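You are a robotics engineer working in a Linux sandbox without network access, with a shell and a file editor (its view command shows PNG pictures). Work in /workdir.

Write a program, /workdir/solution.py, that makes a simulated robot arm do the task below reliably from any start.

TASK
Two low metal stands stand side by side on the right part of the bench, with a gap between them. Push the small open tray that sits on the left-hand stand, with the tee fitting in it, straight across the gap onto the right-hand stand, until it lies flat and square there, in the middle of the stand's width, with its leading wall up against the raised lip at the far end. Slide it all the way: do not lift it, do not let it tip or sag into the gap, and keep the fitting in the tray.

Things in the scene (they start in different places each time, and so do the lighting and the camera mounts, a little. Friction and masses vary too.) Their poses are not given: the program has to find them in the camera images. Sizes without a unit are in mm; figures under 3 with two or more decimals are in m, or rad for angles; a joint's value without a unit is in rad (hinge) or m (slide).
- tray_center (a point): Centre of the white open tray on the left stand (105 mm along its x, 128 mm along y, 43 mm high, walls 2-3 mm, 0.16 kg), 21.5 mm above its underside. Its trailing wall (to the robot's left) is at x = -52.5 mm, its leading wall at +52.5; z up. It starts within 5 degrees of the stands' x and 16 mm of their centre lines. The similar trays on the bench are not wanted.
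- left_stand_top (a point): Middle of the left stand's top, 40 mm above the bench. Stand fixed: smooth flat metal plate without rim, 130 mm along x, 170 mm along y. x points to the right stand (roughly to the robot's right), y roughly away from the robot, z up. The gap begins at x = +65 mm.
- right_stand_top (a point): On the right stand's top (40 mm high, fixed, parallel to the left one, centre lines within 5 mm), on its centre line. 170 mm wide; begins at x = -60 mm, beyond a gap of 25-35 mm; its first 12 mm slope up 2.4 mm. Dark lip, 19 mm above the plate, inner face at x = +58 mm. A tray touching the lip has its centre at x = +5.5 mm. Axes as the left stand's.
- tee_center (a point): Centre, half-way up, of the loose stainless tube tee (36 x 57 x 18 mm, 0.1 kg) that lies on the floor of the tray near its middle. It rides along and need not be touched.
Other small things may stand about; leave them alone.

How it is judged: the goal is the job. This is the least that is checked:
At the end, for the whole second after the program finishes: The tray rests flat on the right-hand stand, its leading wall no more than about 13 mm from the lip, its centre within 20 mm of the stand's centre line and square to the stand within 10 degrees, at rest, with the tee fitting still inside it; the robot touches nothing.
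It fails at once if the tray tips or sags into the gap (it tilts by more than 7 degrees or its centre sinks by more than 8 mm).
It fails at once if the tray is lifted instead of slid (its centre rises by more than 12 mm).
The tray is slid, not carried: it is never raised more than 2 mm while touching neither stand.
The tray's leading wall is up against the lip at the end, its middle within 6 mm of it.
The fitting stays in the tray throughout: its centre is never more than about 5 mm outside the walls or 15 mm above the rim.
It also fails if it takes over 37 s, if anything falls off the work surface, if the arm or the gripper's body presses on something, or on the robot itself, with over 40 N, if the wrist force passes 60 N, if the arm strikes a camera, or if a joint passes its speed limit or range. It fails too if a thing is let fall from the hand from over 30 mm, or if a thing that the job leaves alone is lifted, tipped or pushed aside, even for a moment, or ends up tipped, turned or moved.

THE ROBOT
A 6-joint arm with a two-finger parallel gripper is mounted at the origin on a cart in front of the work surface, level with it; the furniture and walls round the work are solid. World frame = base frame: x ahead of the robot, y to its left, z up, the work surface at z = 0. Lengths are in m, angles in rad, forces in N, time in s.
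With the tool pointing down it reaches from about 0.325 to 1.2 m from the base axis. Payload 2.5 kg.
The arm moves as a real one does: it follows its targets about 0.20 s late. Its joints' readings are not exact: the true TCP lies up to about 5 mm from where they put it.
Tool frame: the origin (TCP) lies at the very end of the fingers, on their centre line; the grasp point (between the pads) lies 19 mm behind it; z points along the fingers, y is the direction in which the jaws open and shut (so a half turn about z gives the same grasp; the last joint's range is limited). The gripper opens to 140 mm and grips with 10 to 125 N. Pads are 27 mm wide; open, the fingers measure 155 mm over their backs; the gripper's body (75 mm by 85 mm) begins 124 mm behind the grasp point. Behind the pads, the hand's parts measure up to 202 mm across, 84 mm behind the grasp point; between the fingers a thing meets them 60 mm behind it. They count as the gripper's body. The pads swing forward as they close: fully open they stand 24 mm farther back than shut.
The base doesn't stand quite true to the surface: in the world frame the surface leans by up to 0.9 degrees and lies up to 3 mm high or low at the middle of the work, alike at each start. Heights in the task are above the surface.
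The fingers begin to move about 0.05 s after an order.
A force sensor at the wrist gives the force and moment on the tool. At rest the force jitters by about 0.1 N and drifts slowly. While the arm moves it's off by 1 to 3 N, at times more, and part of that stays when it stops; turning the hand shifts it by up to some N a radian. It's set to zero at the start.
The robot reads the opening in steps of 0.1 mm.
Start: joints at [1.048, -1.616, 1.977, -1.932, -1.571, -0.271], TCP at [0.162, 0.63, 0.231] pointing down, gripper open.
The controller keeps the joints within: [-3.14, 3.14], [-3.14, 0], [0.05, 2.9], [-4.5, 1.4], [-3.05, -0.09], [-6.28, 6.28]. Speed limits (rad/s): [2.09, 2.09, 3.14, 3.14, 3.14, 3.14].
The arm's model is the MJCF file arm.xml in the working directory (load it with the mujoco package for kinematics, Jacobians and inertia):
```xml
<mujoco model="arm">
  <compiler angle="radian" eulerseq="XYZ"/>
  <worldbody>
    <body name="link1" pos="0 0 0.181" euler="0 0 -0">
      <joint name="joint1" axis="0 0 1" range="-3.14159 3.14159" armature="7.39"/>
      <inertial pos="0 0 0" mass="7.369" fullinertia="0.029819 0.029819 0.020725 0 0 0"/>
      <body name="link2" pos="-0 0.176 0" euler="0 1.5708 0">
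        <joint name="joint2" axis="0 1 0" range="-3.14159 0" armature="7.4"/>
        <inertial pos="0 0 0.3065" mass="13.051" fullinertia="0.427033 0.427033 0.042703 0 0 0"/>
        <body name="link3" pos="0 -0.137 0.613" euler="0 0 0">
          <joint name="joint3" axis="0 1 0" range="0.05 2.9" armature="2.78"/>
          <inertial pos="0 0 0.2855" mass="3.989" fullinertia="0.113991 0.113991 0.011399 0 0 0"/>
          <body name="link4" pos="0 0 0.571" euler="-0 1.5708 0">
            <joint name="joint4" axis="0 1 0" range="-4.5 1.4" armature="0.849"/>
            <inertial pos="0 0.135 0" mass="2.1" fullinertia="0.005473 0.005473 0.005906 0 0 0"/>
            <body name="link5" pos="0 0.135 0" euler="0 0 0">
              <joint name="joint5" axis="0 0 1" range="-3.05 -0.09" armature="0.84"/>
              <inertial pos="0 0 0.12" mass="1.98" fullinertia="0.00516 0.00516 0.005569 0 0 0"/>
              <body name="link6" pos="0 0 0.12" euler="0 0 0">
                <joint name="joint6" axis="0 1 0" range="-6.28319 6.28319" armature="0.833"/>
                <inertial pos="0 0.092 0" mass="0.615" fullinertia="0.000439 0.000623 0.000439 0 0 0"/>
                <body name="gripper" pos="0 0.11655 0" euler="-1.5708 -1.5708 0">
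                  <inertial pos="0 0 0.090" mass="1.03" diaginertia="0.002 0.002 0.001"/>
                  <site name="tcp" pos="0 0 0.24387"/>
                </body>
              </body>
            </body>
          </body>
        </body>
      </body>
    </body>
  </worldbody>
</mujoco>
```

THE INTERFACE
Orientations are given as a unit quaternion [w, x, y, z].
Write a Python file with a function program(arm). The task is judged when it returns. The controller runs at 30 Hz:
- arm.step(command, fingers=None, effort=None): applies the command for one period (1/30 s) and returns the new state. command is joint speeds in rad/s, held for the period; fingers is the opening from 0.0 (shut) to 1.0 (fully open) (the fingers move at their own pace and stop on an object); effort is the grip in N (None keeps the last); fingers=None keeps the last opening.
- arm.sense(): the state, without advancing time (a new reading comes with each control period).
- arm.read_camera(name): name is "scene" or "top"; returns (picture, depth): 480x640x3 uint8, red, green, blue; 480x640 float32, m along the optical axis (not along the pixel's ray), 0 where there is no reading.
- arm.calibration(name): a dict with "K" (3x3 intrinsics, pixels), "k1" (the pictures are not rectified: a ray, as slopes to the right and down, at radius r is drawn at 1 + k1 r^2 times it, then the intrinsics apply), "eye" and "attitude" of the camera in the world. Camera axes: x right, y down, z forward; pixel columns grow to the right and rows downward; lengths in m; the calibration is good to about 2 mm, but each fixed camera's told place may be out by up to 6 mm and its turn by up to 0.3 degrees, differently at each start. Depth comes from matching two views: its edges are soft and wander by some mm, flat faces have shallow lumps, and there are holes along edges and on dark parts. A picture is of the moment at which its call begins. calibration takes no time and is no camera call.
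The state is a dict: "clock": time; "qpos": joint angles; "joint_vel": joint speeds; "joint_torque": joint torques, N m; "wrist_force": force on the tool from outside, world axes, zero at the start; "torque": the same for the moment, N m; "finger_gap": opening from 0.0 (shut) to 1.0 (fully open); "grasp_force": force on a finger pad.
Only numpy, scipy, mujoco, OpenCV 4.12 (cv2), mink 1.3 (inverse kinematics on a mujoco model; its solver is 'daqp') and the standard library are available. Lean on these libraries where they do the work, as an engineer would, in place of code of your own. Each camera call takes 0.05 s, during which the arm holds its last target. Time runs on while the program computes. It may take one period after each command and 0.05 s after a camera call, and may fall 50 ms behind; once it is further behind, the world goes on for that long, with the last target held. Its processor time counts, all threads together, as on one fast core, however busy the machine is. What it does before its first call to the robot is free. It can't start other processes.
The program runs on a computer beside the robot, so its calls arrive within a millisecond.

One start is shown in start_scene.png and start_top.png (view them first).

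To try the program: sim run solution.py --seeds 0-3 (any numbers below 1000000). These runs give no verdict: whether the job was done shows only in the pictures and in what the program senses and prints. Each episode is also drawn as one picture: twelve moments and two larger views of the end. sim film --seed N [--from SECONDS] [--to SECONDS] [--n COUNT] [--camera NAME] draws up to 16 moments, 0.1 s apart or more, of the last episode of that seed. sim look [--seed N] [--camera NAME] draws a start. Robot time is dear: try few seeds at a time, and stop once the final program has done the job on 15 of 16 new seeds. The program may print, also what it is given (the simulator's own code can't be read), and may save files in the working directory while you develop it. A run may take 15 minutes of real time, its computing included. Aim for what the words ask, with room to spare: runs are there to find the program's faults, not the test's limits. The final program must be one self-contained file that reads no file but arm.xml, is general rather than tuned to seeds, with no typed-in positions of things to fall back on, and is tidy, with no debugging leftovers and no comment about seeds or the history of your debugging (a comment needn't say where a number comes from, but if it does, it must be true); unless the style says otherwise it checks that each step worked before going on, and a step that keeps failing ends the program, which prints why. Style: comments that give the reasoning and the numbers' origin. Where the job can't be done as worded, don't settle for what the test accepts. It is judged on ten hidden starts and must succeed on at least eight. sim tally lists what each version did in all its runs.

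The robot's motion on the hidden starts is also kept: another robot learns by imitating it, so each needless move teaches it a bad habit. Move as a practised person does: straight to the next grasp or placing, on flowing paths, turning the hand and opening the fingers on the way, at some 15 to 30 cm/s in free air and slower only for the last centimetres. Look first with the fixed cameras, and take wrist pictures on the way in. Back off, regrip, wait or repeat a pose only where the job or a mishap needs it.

View /workdir/start_scene.png

View /workdir/start_top.png

```bash
cd /workdir; ls -la; sim --help; sim run --help; nproc
```

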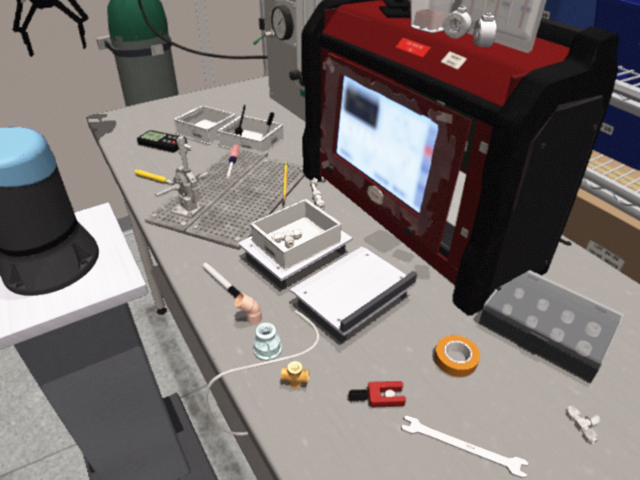

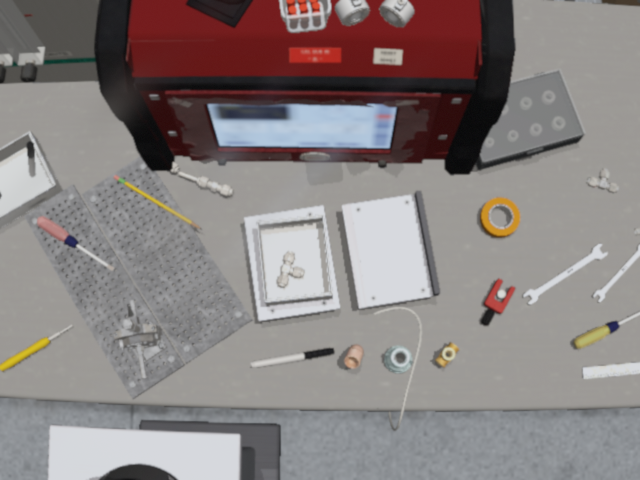

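```text
total 792
drwxr-xr-x  3 agent agent   4096 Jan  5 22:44 .
drwxr-xr-x 23 root  root    4096 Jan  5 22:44 ..
-rw-r--r--  1 agent agent   1916 Jan  1  1970 arm.xml
drwxr-xr-x  2 agent agent   4096 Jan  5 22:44 pics
-rw-r--r--  1 agent agent 479277 Jan  1  1970 start_scene.png
-rw-r--r--  1 agent agent 310345 Jan  1  1970 start_top.png
usage: sim [-h] {run,look,film,tally} ...

positional arguments:
  {run,look,film,tally}

options:
  -h, --help            show this help message and exit
usage: sim run [-h] [--seeds SEEDS] [--film] program

positional arguments:
  program

options:
  -h, --help     show this help message and exit
  --seeds SEEDS
  --film
4
```

```bash
cd /workdir; mkdir -p data; cat > cap.py <<'E'
import numpy as np, pickle, time
def program(arm):
    d={'s':arm.sense()}
    for n in ('top','scene'):
        d[n]=(arm.calibration(n),[arm.read_camera(n) for _ in range(3)])
        print(n,d[n][0])
    f='data/c_%d.pkl'%int(abs(d['top'][0]['eye'][0])*1e7)
    print(f,d['s'])
    pickle.dump(d,open(f,'wb'))
E
sim run cap.py --seeds 0-5; ls data pics
```

```text
seed 0: ran (1.6 s)
  peaks (forces smoothed over 0.04 s; joint_speed as a share of its limit): {'wrist_N': 0.03, 'joint_speed': 0.0}
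  printed:
    top {'K': array([[850.60602364,   0.        , 330.50667822],
           [  0.        , 850.60602364, 228.92852529],
           [  0.        ,   0.        ,   1.        ]]), 'k1': -0.27898172958762807, 'eye': array([ 0.17393706, -0.27646056,  1.37333746]), 'attitude': array([ 0.07739782, -0.70124604,  0.70460434, -0.07613334])}
    scene {'K': array([[476.76124221,   0.        , 313.42144634],
           [  0.        , 476.76124221, 236.51810403],
           [  0.        ,   0.        ,   1.        ]]), 'k1': -0.11080176448341249, 'eye': array([ 0.07773424, -0.89219759,  0.56684025]), 'attitude': array([-0.44741037,  0.85149919, -0.24631497,  0.11875192])}
    data/c_1739370.pkl {'clock': 0.0, 'qpos': array([ 1.04796969, -1.61631684,  1.97745822, -1.93188821, -1.5708003 ,
           -0.27107911]), 'joint_vel': array([ 9.72347236e-04, -6.75901988e-04, -2.32819720e-03, -1.07308596e-03,
           -2.24761973e-03, -8.23957359e-05]), 'joint_torque': array([ 7.26745481e-01, -4.11125212e+01, -4.43801355e+01, -4.29256448e+00,
            4.69613435e-03,  2.57142334e-02]), 'wrist_force': array([0., 0., 0.]), 'torque': array([-4.63535215e-05, -6.52208856e-04,  3.94527920e-04]), 'grasp_force': 0.0, 'finger_gap': 0.9998142857142858}
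seed 1: ran (1.6 s)
  peaks (forces smoothed over 0.04 s; joint_speed as a share of its limit): {'wrist_N': 0.03, 'joint_speed': 0.0}
  printed:
    top {'K': array([[850.60602364,   0.        , 330.50667822],
           [  0.        , 850.60602364, 228.92852529],
           [  0.        ,   0.        ,   1.        ]]), 'k1': -0.27898172958762807, 'eye': array([ 0.17376918, -0.28713656,  1.36881665]), 'attitude': array([ 0.06757451, -0.69707824,  0.7104852 , -0.06874881])}
    scene {'K': array([[476.76124221,   0.        , 313.42144634],
           [  0.        , 476.76124221, 236.51810403],
           [  0.        ,   0.        ,   1.        ]]), 'k1': -0.11080176448341249, 'eye': array([ 0.09387059, -0.87382183,  0.5697695 ]), 'attitude': array([-0.44556471,  0.85188443, -0.24234054,  0.13052229])}
    data/c_1737691.pkl {'clock': 0.0, 'qpos': array([ 1.04800659, -1.61628302,  1.97740676, -1.93192494, -1.57078988,
           -0.27098152]), 'joint_vel': array([-0.0006351 ,  0.00045724, -0.00198536, -0.00020239,  0.00222541,
            0.00194584]), 'joint_torque': array([  0.74069369, -41.19686589, -44.3483009 ,  -4.28301234,
             0.07577309,   0.05988352]), 'wrist_force': array([0., 0., 0.]), 'torque': array([0.00755947, 0.00503936, 0.00284849]), 'grasp_force': 0.0, 'finger_gap': 0.9998142857142858}
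seed 2: ran (1.6 s)
  peaks (forces smoothed over 0.04 s; joint_speed as a share of its limit): {'wrist_N': 0.03, 'joint_speed': 0.0}
  printed:
    top {'K': array([[850.60602364,   0.        , 330.50667822],
           [  0.        , 850.60602364, 228.92852529],
           [  0.        ,   0.        ,   1.        ]]), 'k1': -0.27898172958762807, 'eye': array([ 0.15968395, -0.29475438,  1.39748845]), 'attitude': array([ 0.07816817, -0.69246131,  0.7136114 , -0.07173456])}
    scene {'K': array([[476.76124221,   0.        , 313.42144634],
           [  0.        , 476.76124221, 236.51810403],
           [  0.        ,   0.        ,   1.        ]]), 'k1': -0.11080176448341249, 'eye': array([ 0.07296299, -0.89252532,  0.57537282]), 'attitude': array([-0.44013846,  0.8562653 , -0.23736118,  0.12941229])}
    data/c_1596839.pkl {'clock': 0.0, 'qpos': array([ 1.04805625, -1.61628176,  1.97743049, -1.93189165, -1.57083002,
           -0.27095192]), 'joint_vel': array([-0.00092498, -0.00099407,  0.00147781,  0.00073304,  0.00109908,
           -0.00179162]), 'joint_torque': array([ 7.26976548e-01, -4.12535633e+01, -4.43826492e+01, -4.29384674e+00,
            1.05325057e-02, -4.63466253e-02]), 'wrist_force': array([0., 0., 0.]), 'torque': array([-0.00011605,  0.00109823,  0.00082817]), 'grasp_force': 0.0, 'finger_gap': 0.9998142857142858}
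seed 3: ran (1.6 s)
  peaks (forces smoothed over 0.04 s; joint_speed as a share of its limit): {'wrist_N': 0.03, 'joint_speed': 0.0}
  printed:
    top {'K': array([[850.60602364,   0.        , 330.50667822],
           [  0.        , 850.60602364, 228.92852529],
           [  0.        ,   0.        ,   1.        ]]), 'k1': -0.27898172958762807, 'eye': array([ 0.17499619, -0.29516433,  1.3925937 ]), 'attitude': array([ 0.07318007, -0.69895817,  0.70814867, -0.06802657])}
    scene {'K': array([[476.76124221,   0.        , 313.42144634],
           [  0.        , 476.76124221, 236.51810403],
           [  0.        ,   0.        ,   1.        ]]), 'k1': -0.11080176448341249, 'eye': array([ 0.08246207, -0.88086326,  0.57979291]), 'attitude': array([-0.44568135,  0.85840619, -0.21741786,  0.13128754])}
    data/c_1749961.pkl {'clock': 0.0, 'qpos': array([ 1.04802047, -1.6162884 ,  1.97739364, -1.93189584, -1.57074022,
           -0.27100096]), 'joint_vel': array([-0.00130779,  0.00120889,  0.00025401,  0.00119575, -0.00076861,
           -0.00124574]), 'joint_torque': array([ 6.73142149e-01, -4.13488207e+01, -4.43971398e+01, -4.22168509e+00,
            4.08848187e-02, -9.23812363e-03]), 'wrist_force': array([0., 0., 0.]), 'torque': array([-0.00595115,  0.00093211,  0.00453671]), 'grasp_force': 0.0, 'finger_gap': 0.9998142857142858}
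seed 4: ran (1.6 s)
  peaks (forces smoothed over 0.04 s; joint_speed as a share of its limit): {'wrist_N': 0.03, 'joint_speed': 0.0}
  printed:
    top {'K': array([[850.60602364,   0.        , 330.50667822],
           [  0.        , 850.60602364, 228.92852529],
           [  0.        ,   0.        ,   1.        ]]), 'k1': -0.27898172958762807, 'eye': array([ 0.17600136, -0.28891885,  1.36543605]), 'attitude': array([ 0.07809643, -0.67624101,  0.72850706, -0.07665842])}
    scene {'K': array([[476.76124221,   0.        , 313.42144634],
           [  0.        , 476.76124221, 236.51810403],
           [  0.        ,   0.        ,   1.        ]]), 'k1': -0.11080176448341249, 'eye': array([ 0.08880715, -0.87009097,  0.59137545]), 'attitude': array([-0.42818278,  0.86113789, -0.24259077,  0.12747846])}
    data/c_1760013.pkl {'clock': 0.0, 'qpos': array([ 1.04801528, -1.61628147,  1.97742008, -1.93186626, -1.57078218,
           -0.27100348]), 'joint_vel': array([-0.00044409,  0.00059792, -0.00066155, -0.00114323, -0.00138228,
            0.00047054]), 'joint_torque': array([ 7.15759228e-01, -4.13034694e+01, -4.43974279e+01, -4.26833953e+00,
           -4.69904251e-02, -3.52119542e-02]), 'wrist_force': array([0., 0., 0.]), 'torque': array([ 0.00105569, -0.00197449,  0.00923963]), 'grasp_force': 0.0, 'finger_gap': 0.9998142857142858}
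seed 5: ran (1.6 s)
  peaks (forces smoothed over 0.04 s; joint_speed as a share of its limit): {'wrist_N': 0.03, 'joint_speed': 0.0}
  printed:
    top {'K': array([[850.60602364,   0.        , 330.50667822],
           [  0.        , 850.60602364, 228.92852529],
           [  0.        ,   0.        ,   1.        ]]), 'k1': -0.27898172958762807, 'eye': array([ 0.15004994, -0.28883106,  1.39512483]), 'attitude': array([ 0.08031076, -0.68927583,  0.71577897, -0.07816315])}
    scene {'K': array([[476.76124221,   0.        , 313.42144634],
           [  0.        , 476.76124221, 236.51810403],
           [  0.        ,   0.        ,   1.        ]]), 'k1': -0.11080176448341249, 'eye': array([ 0.08462017, -0.86454221,  0.56828245]), 'attitude': array([-0.45476948,  0.84350043, -0.25235982,  0.13418747])}
    data/c_1500499.pkl {'clock': 0.0, 'qpos': array([ 1.04802325, -1.61632059,  1.97741048, -1.93195211, -1.57077517,
           -0.27104984]), 'joint_vel': array([ 0.0004416 ,  0.0025007 , -0.00113364, -0.00218035,  0.00040701,
           -0.00011894]), 'joint_torque': array([ 7.22121486e-01, -4.14213560e+01, -4.44618526e+01, -4.23869351e+00,
           -6.42538073e-02,  2.99312124e-02]), 'wrist_force': array([0., 0., 0.]), 'torque': array([-0.00889214, -0.00312746, -0.00075862]), 'grasp_force': 0.0, 'finger_gap': 0.9998142857142858}
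6 run
data:
c_1500499.pkl
c_1596839.pkl
c_1737691.pkl
c_1739370.pkl
c_1749961.pkl
c_1760013.pkl

pics:
```

```bash
cd /workdir; i=0; for n in 1739370 1737691 1596839 1749961 1760013 1500499; do mv data/c_$n.pkl data/s$i.pkl; i=$((i+1)); done
cat > viz.py <<'E'
import numpy as np, pickle, cv2
from scipy.spatial.transform import Rotation as Ro
def cloud(c,dep):
    v,u=np.mgrid[:480,:640]
    r=cv2.undistortPointsIter(np.stack([u,v],-1).reshape(-1,1,2).astype(float),c['K'],np.array([c['k1'],0,0,0]),None,None,(3,30,1e-6)).reshape(480,640,2)
    R=Ro.from_quat(c['attitude'],scalar_first=True).as_matrix()
    return (np.dstack([r,np.ones((480,640))])*dep[...,None])@R.T+c['eye']
if __name__=='__main__':
  rows=[]
  for s in range(6):
    d=pickle.load(open(f'data/s{s}.pkl','rb'))
    row=[]
    for n in('top','scene'):
        c,fr=d[n]; im,dep=fr[0]; P=cloud(c,dep)
        h=cv2.applyColorMap(np.clip((P[...,2]+.01)/.11*255,0,255).astype('u1'),cv2.COLORMAP_TURBO); h[dep==0]=0
        row+=[im[...,::-1],h]
        if s==0:
            cr=lambda a:cv2.resize(a[170:350,220:460],None,fx=4,fy=4,interpolation=cv2.INTER_NEAREST)
            cv2.imwrite(f'z_{n}.png',np.hstack([cr(im[...,::-1]),cr(h)]))
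            print(n,np.median(abs(fr[0][1]-fr[1][1])),P[260,300],P[250,385],P[160,315],P[80,315],P[165,160],P[165,460],P[335,135])
    rows.append(cv2.resize(np.hstack(row),None,fx=.7,fy=.7,interpolation=cv2.INTER_AREA))
  cv2.imwrite('all.png',np.vstack(rows))
E
python viz.py
```

View /workdir/all.png

View /workdir/z_top.png

View /workdir/z_scene.png

```text
top 0.0033519268 [ 0.4164204  -0.22625718  0.0497644 ] [ 0.43283074 -0.36138564  0.04470434] [ 0.59476755 -0.24919237  0.00643295] [ 0.17393706 -0.27646056  1.37333746] [0.58202479 0.00950469 0.02831882] [ 0.58242813 -0.49205025  0.0164714 ] [0.29425738 0.03042011 0.0707649 ]
scene 0.00200364 [ 0.40839674 -0.2928557   0.03938533] [ 0.58538519 -0.31992776  0.00703272] [ 0.59688489 -0.04271436  0.08743433] [ 0.60190072 -0.04036904  0.27108116] [0.32096115 0.30457345 0.01049803] [ 0.5985137  -0.45848161  0.24642762] [ 0.10848989 -0.10533894 -0.1555094 ]
```

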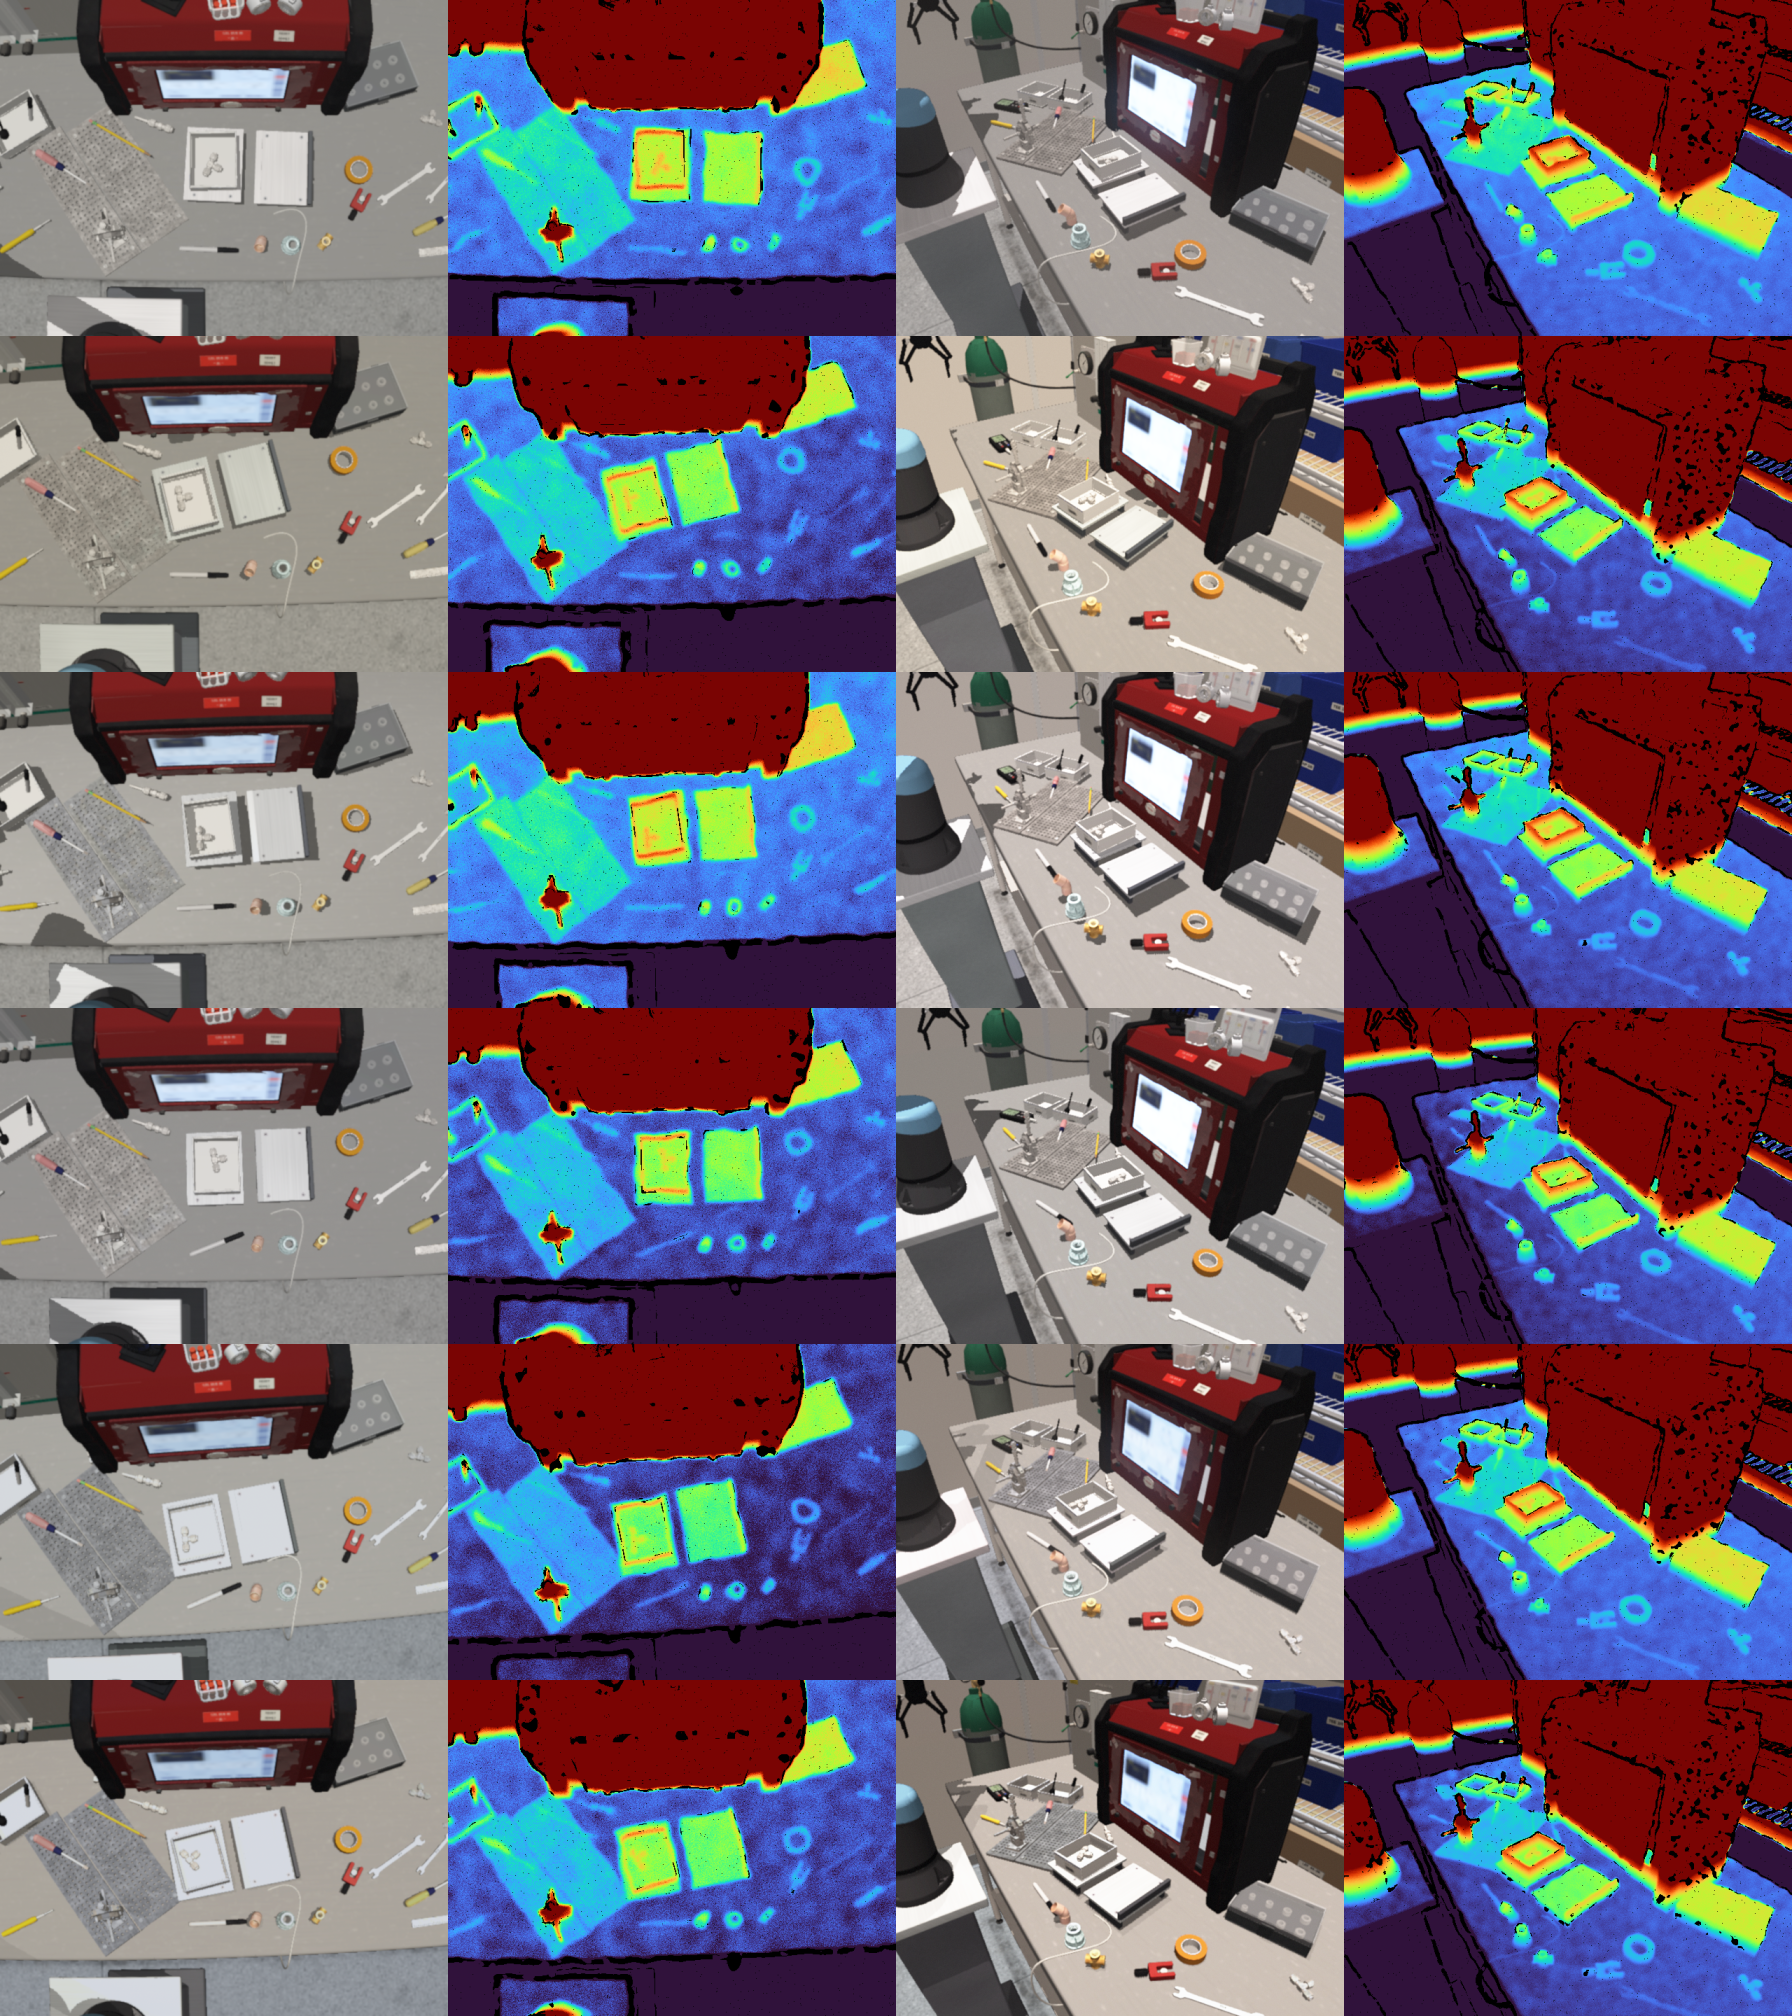

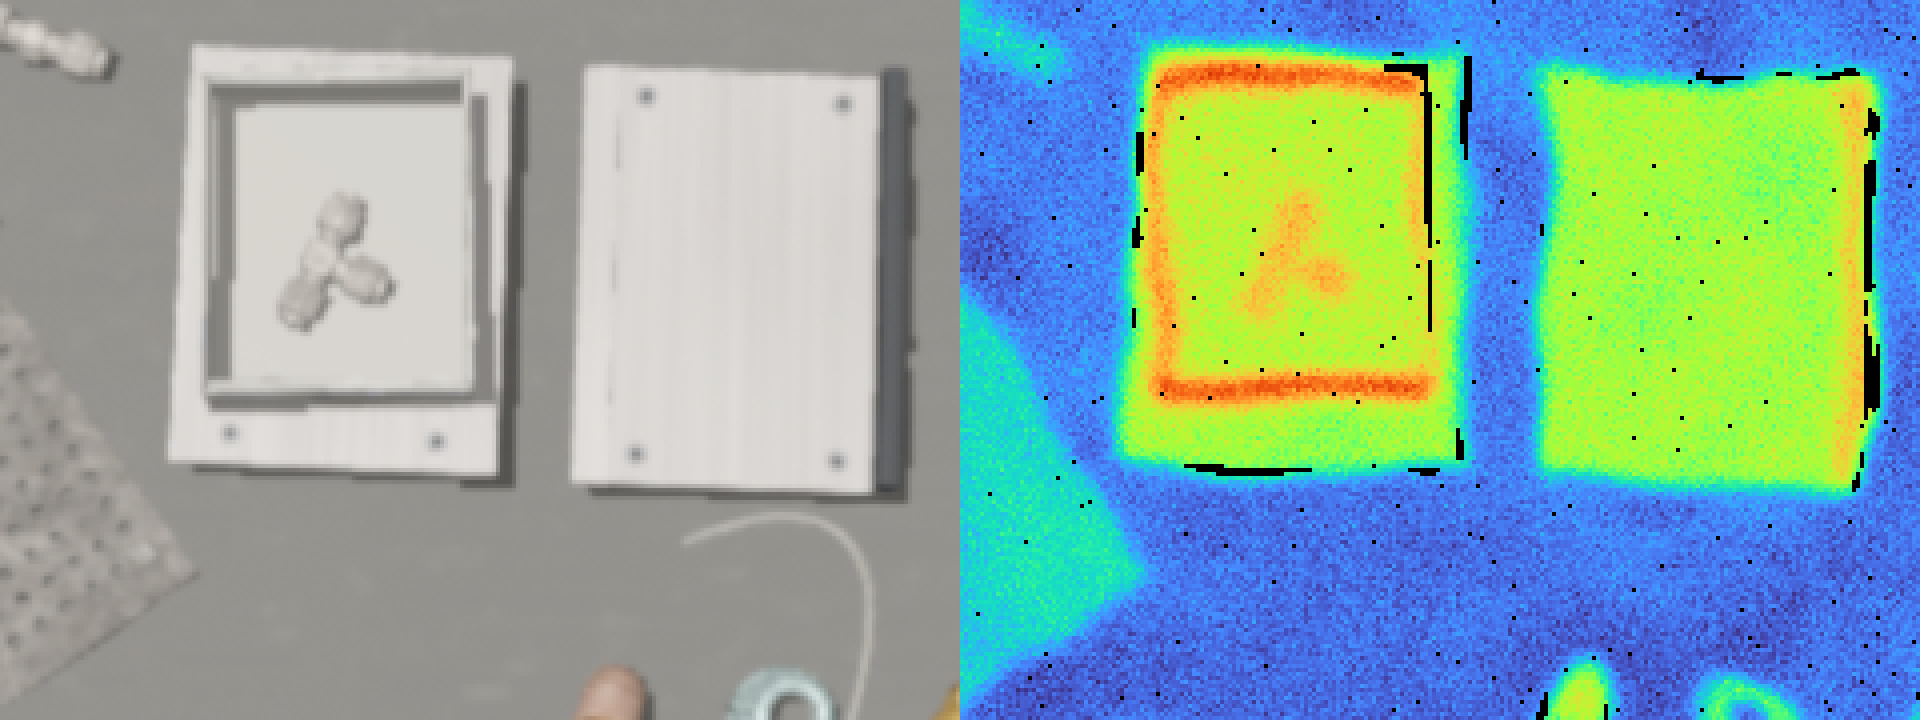

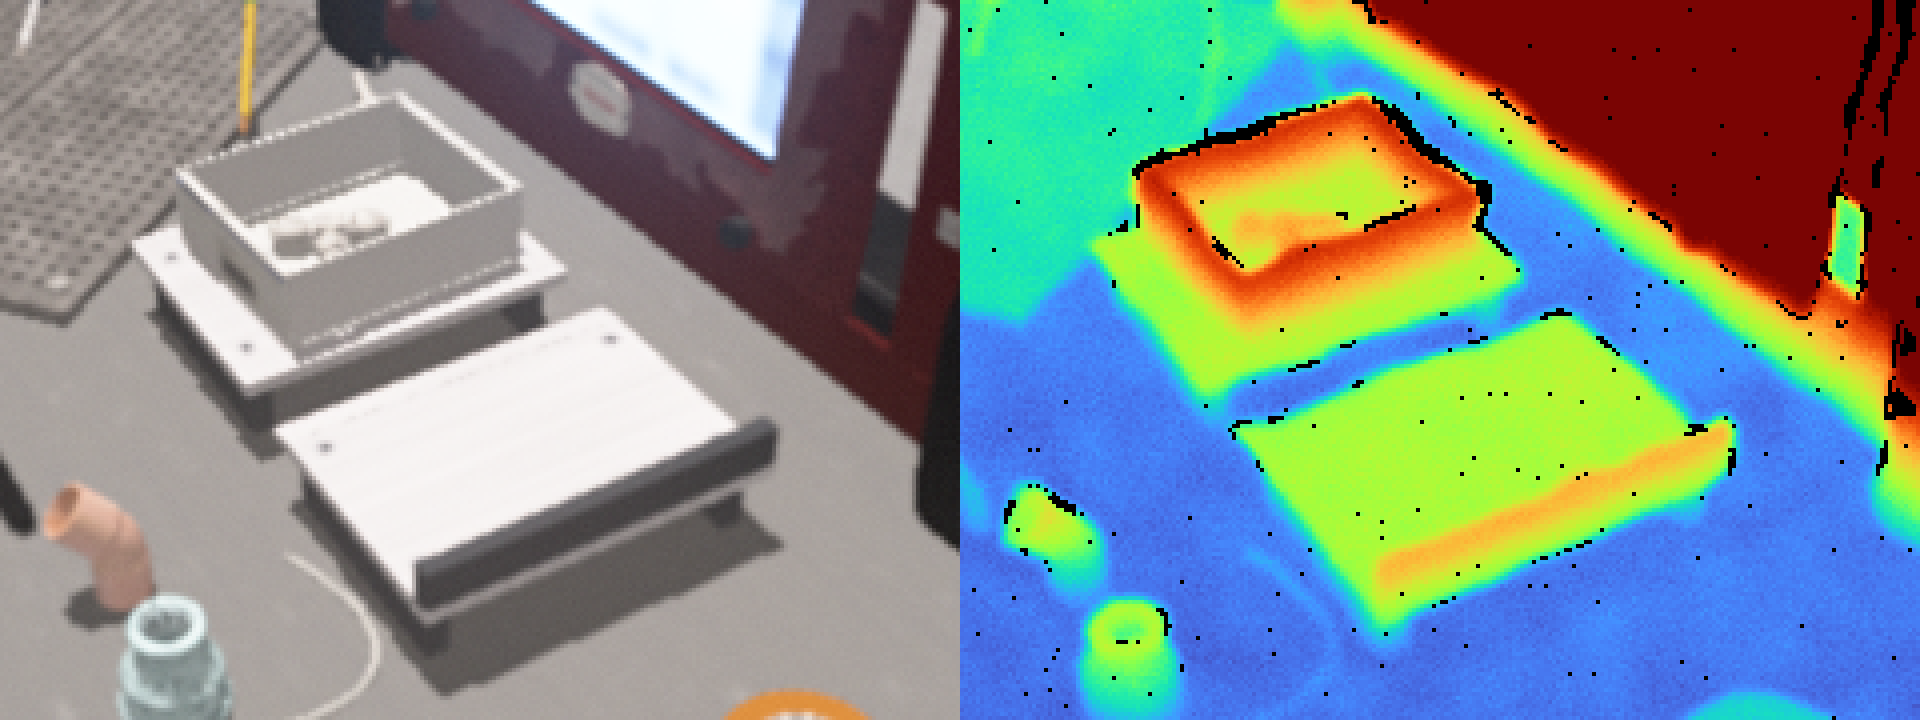

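```bash
cd /workdir; cat > viz2.py <<'E'
from viz import *
ims=[]
for s in range(6):
    d=pickle.load(open(f'data/s{s}.pkl','rb'))
    H=np.full((250,400),-.05)
    for n in('top','scene'):
        c,fr=d[n]; im,dep=fr[0]; P=cloud(c,dep)[dep>0]
        i=((1-P[:,0])/.004).astype(int); j=((.9-P[:,1])/.004).astype(int); k=(i>=0)&(i<250)&(j>=0)&(j<400)
        np.maximum.at(H,(i[k],j[k]),P[k,2])
        Q=P[(abs(P[:,2])<.02)&(P[:,0]>.22)&(P[:,0]<.7)&(P[:,1]<.2)]; A=np.c_[Q[:,:2]-[.42,-.25],np.ones(len(Q))]
        p=np.array([0,0,np.median(Q[:,2])])
        for t in(.01,.006,.005,.004,.004):
            k=abs(A@p-Q[:,2])<t; p=np.linalg.lstsq(A[k],Q[k,2],rcond=None)[0]
        k=(abs(P[:,0]-.32)<.1)&(abs(P[:,1]-.03)<.1); 
        print(s,n,(p*1000).round(1),'post',P[k][P[k,2].argmax()].round(3),'front',[np.percentile(P[(abs(P[:,2]-z)<.03)&(P[:,0]>.45)&(abs(P[:,1]+.22)<.3),0],.3).round(3) for z in(.13,.2,.3,.4)])
    h=cv2.applyColorMap(np.clip((H+.05)/.5*255,0,255).astype('u1'),cv2.COLORMAP_TURBO)
    f=lambda x,y:(int((.9-y)/.004),int((1-x)/.004))
    cv2.line(h,f(.162,.63),f(.41,-.13),(255,255,255));cv2.circle(h,f(0,0),int(.325/.004),(255,255,255))
    ims.append(cv2.resize(h,None,fx=2,fy=2,interpolation=0))
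cv2.imwrite('all.png',np.vstack([np.hstack(ims[i:i+2]) for i in(0,2,4)]))
E
python viz2.py
```

View /workdir/all.png

```text
0 top [10.8  3.9  5.8] post [ 0.302 -0.015  0.193] front [np.float64(0.573), np.float64(0.576), np.float64(0.577), np.float64(0.595)]
0 scene [9.3 8.7 8. ] post [ 0.298 -0.016  0.197] front [np.float64(0.568), np.float64(0.574), np.float64(0.574), np.float64(0.592)]
1 top [12.3  7.2  2.1] post [ 0.289 -0.009  0.189] front [np.float64(0.566), np.float64(0.574), np.float64(0.571), np.float64(0.593)]
1 scene [13.9  6.5  0.1] post [ 0.299 -0.013  0.188] front [np.float64(0.574), np.float64(0.579), np.float64(0.578), np.float64(0.601)]
2 top [14.5  4.2  7.9] post [ 0.302 -0.015  0.198] front [np.float64(0.575), np.float64(0.581), np.float64(0.578), np.float64(0.593)]
2 scene [13.9  8.8  3.2] post [ 0.295 -0.012  0.19 ] front [np.float64(0.565), np.float64(0.571), np.float64(0.571), np.float64(0.594)]
3 top [ 9.3 -0.3 -0.2] post [ 0.298 -0.018  0.185] front [np.float64(0.569), np.float64(0.579), np.float64(0.577), np.float64(0.597)]
3 scene [14.9  0.7 -1.3] post [ 0.294 -0.013  0.18 ] front [np.float64(0.571), np.float64(0.576), np.float64(0.575), np.float64(0.599)]
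4 top [ 9.6  3.7 -3.9] post [ 0.293 -0.019  0.183] front [np.float64(0.566), np.float64(0.57), np.float64(0.57), np.float64(0.599)]
4 scene [9.7 2.9 3.8] post [ 0.291 -0.018  0.187] front [np.float64(0.565), np.float64(0.573), np.float64(0.57), np.float64(0.591)]
5 top [10.   2.9 -0.2] post [ 0.3   -0.018  0.185] front [np.float64(0.569), np.float64(0.577), np.float64(0.574), np.float64(0.599)]
5 scene [11.2  1.6 -0.3] post [ 0.297 -0.008  0.183] front [np.float64(0.573), np.float64(0.58), np.float64(0.577), np.float64(0.602)]
```

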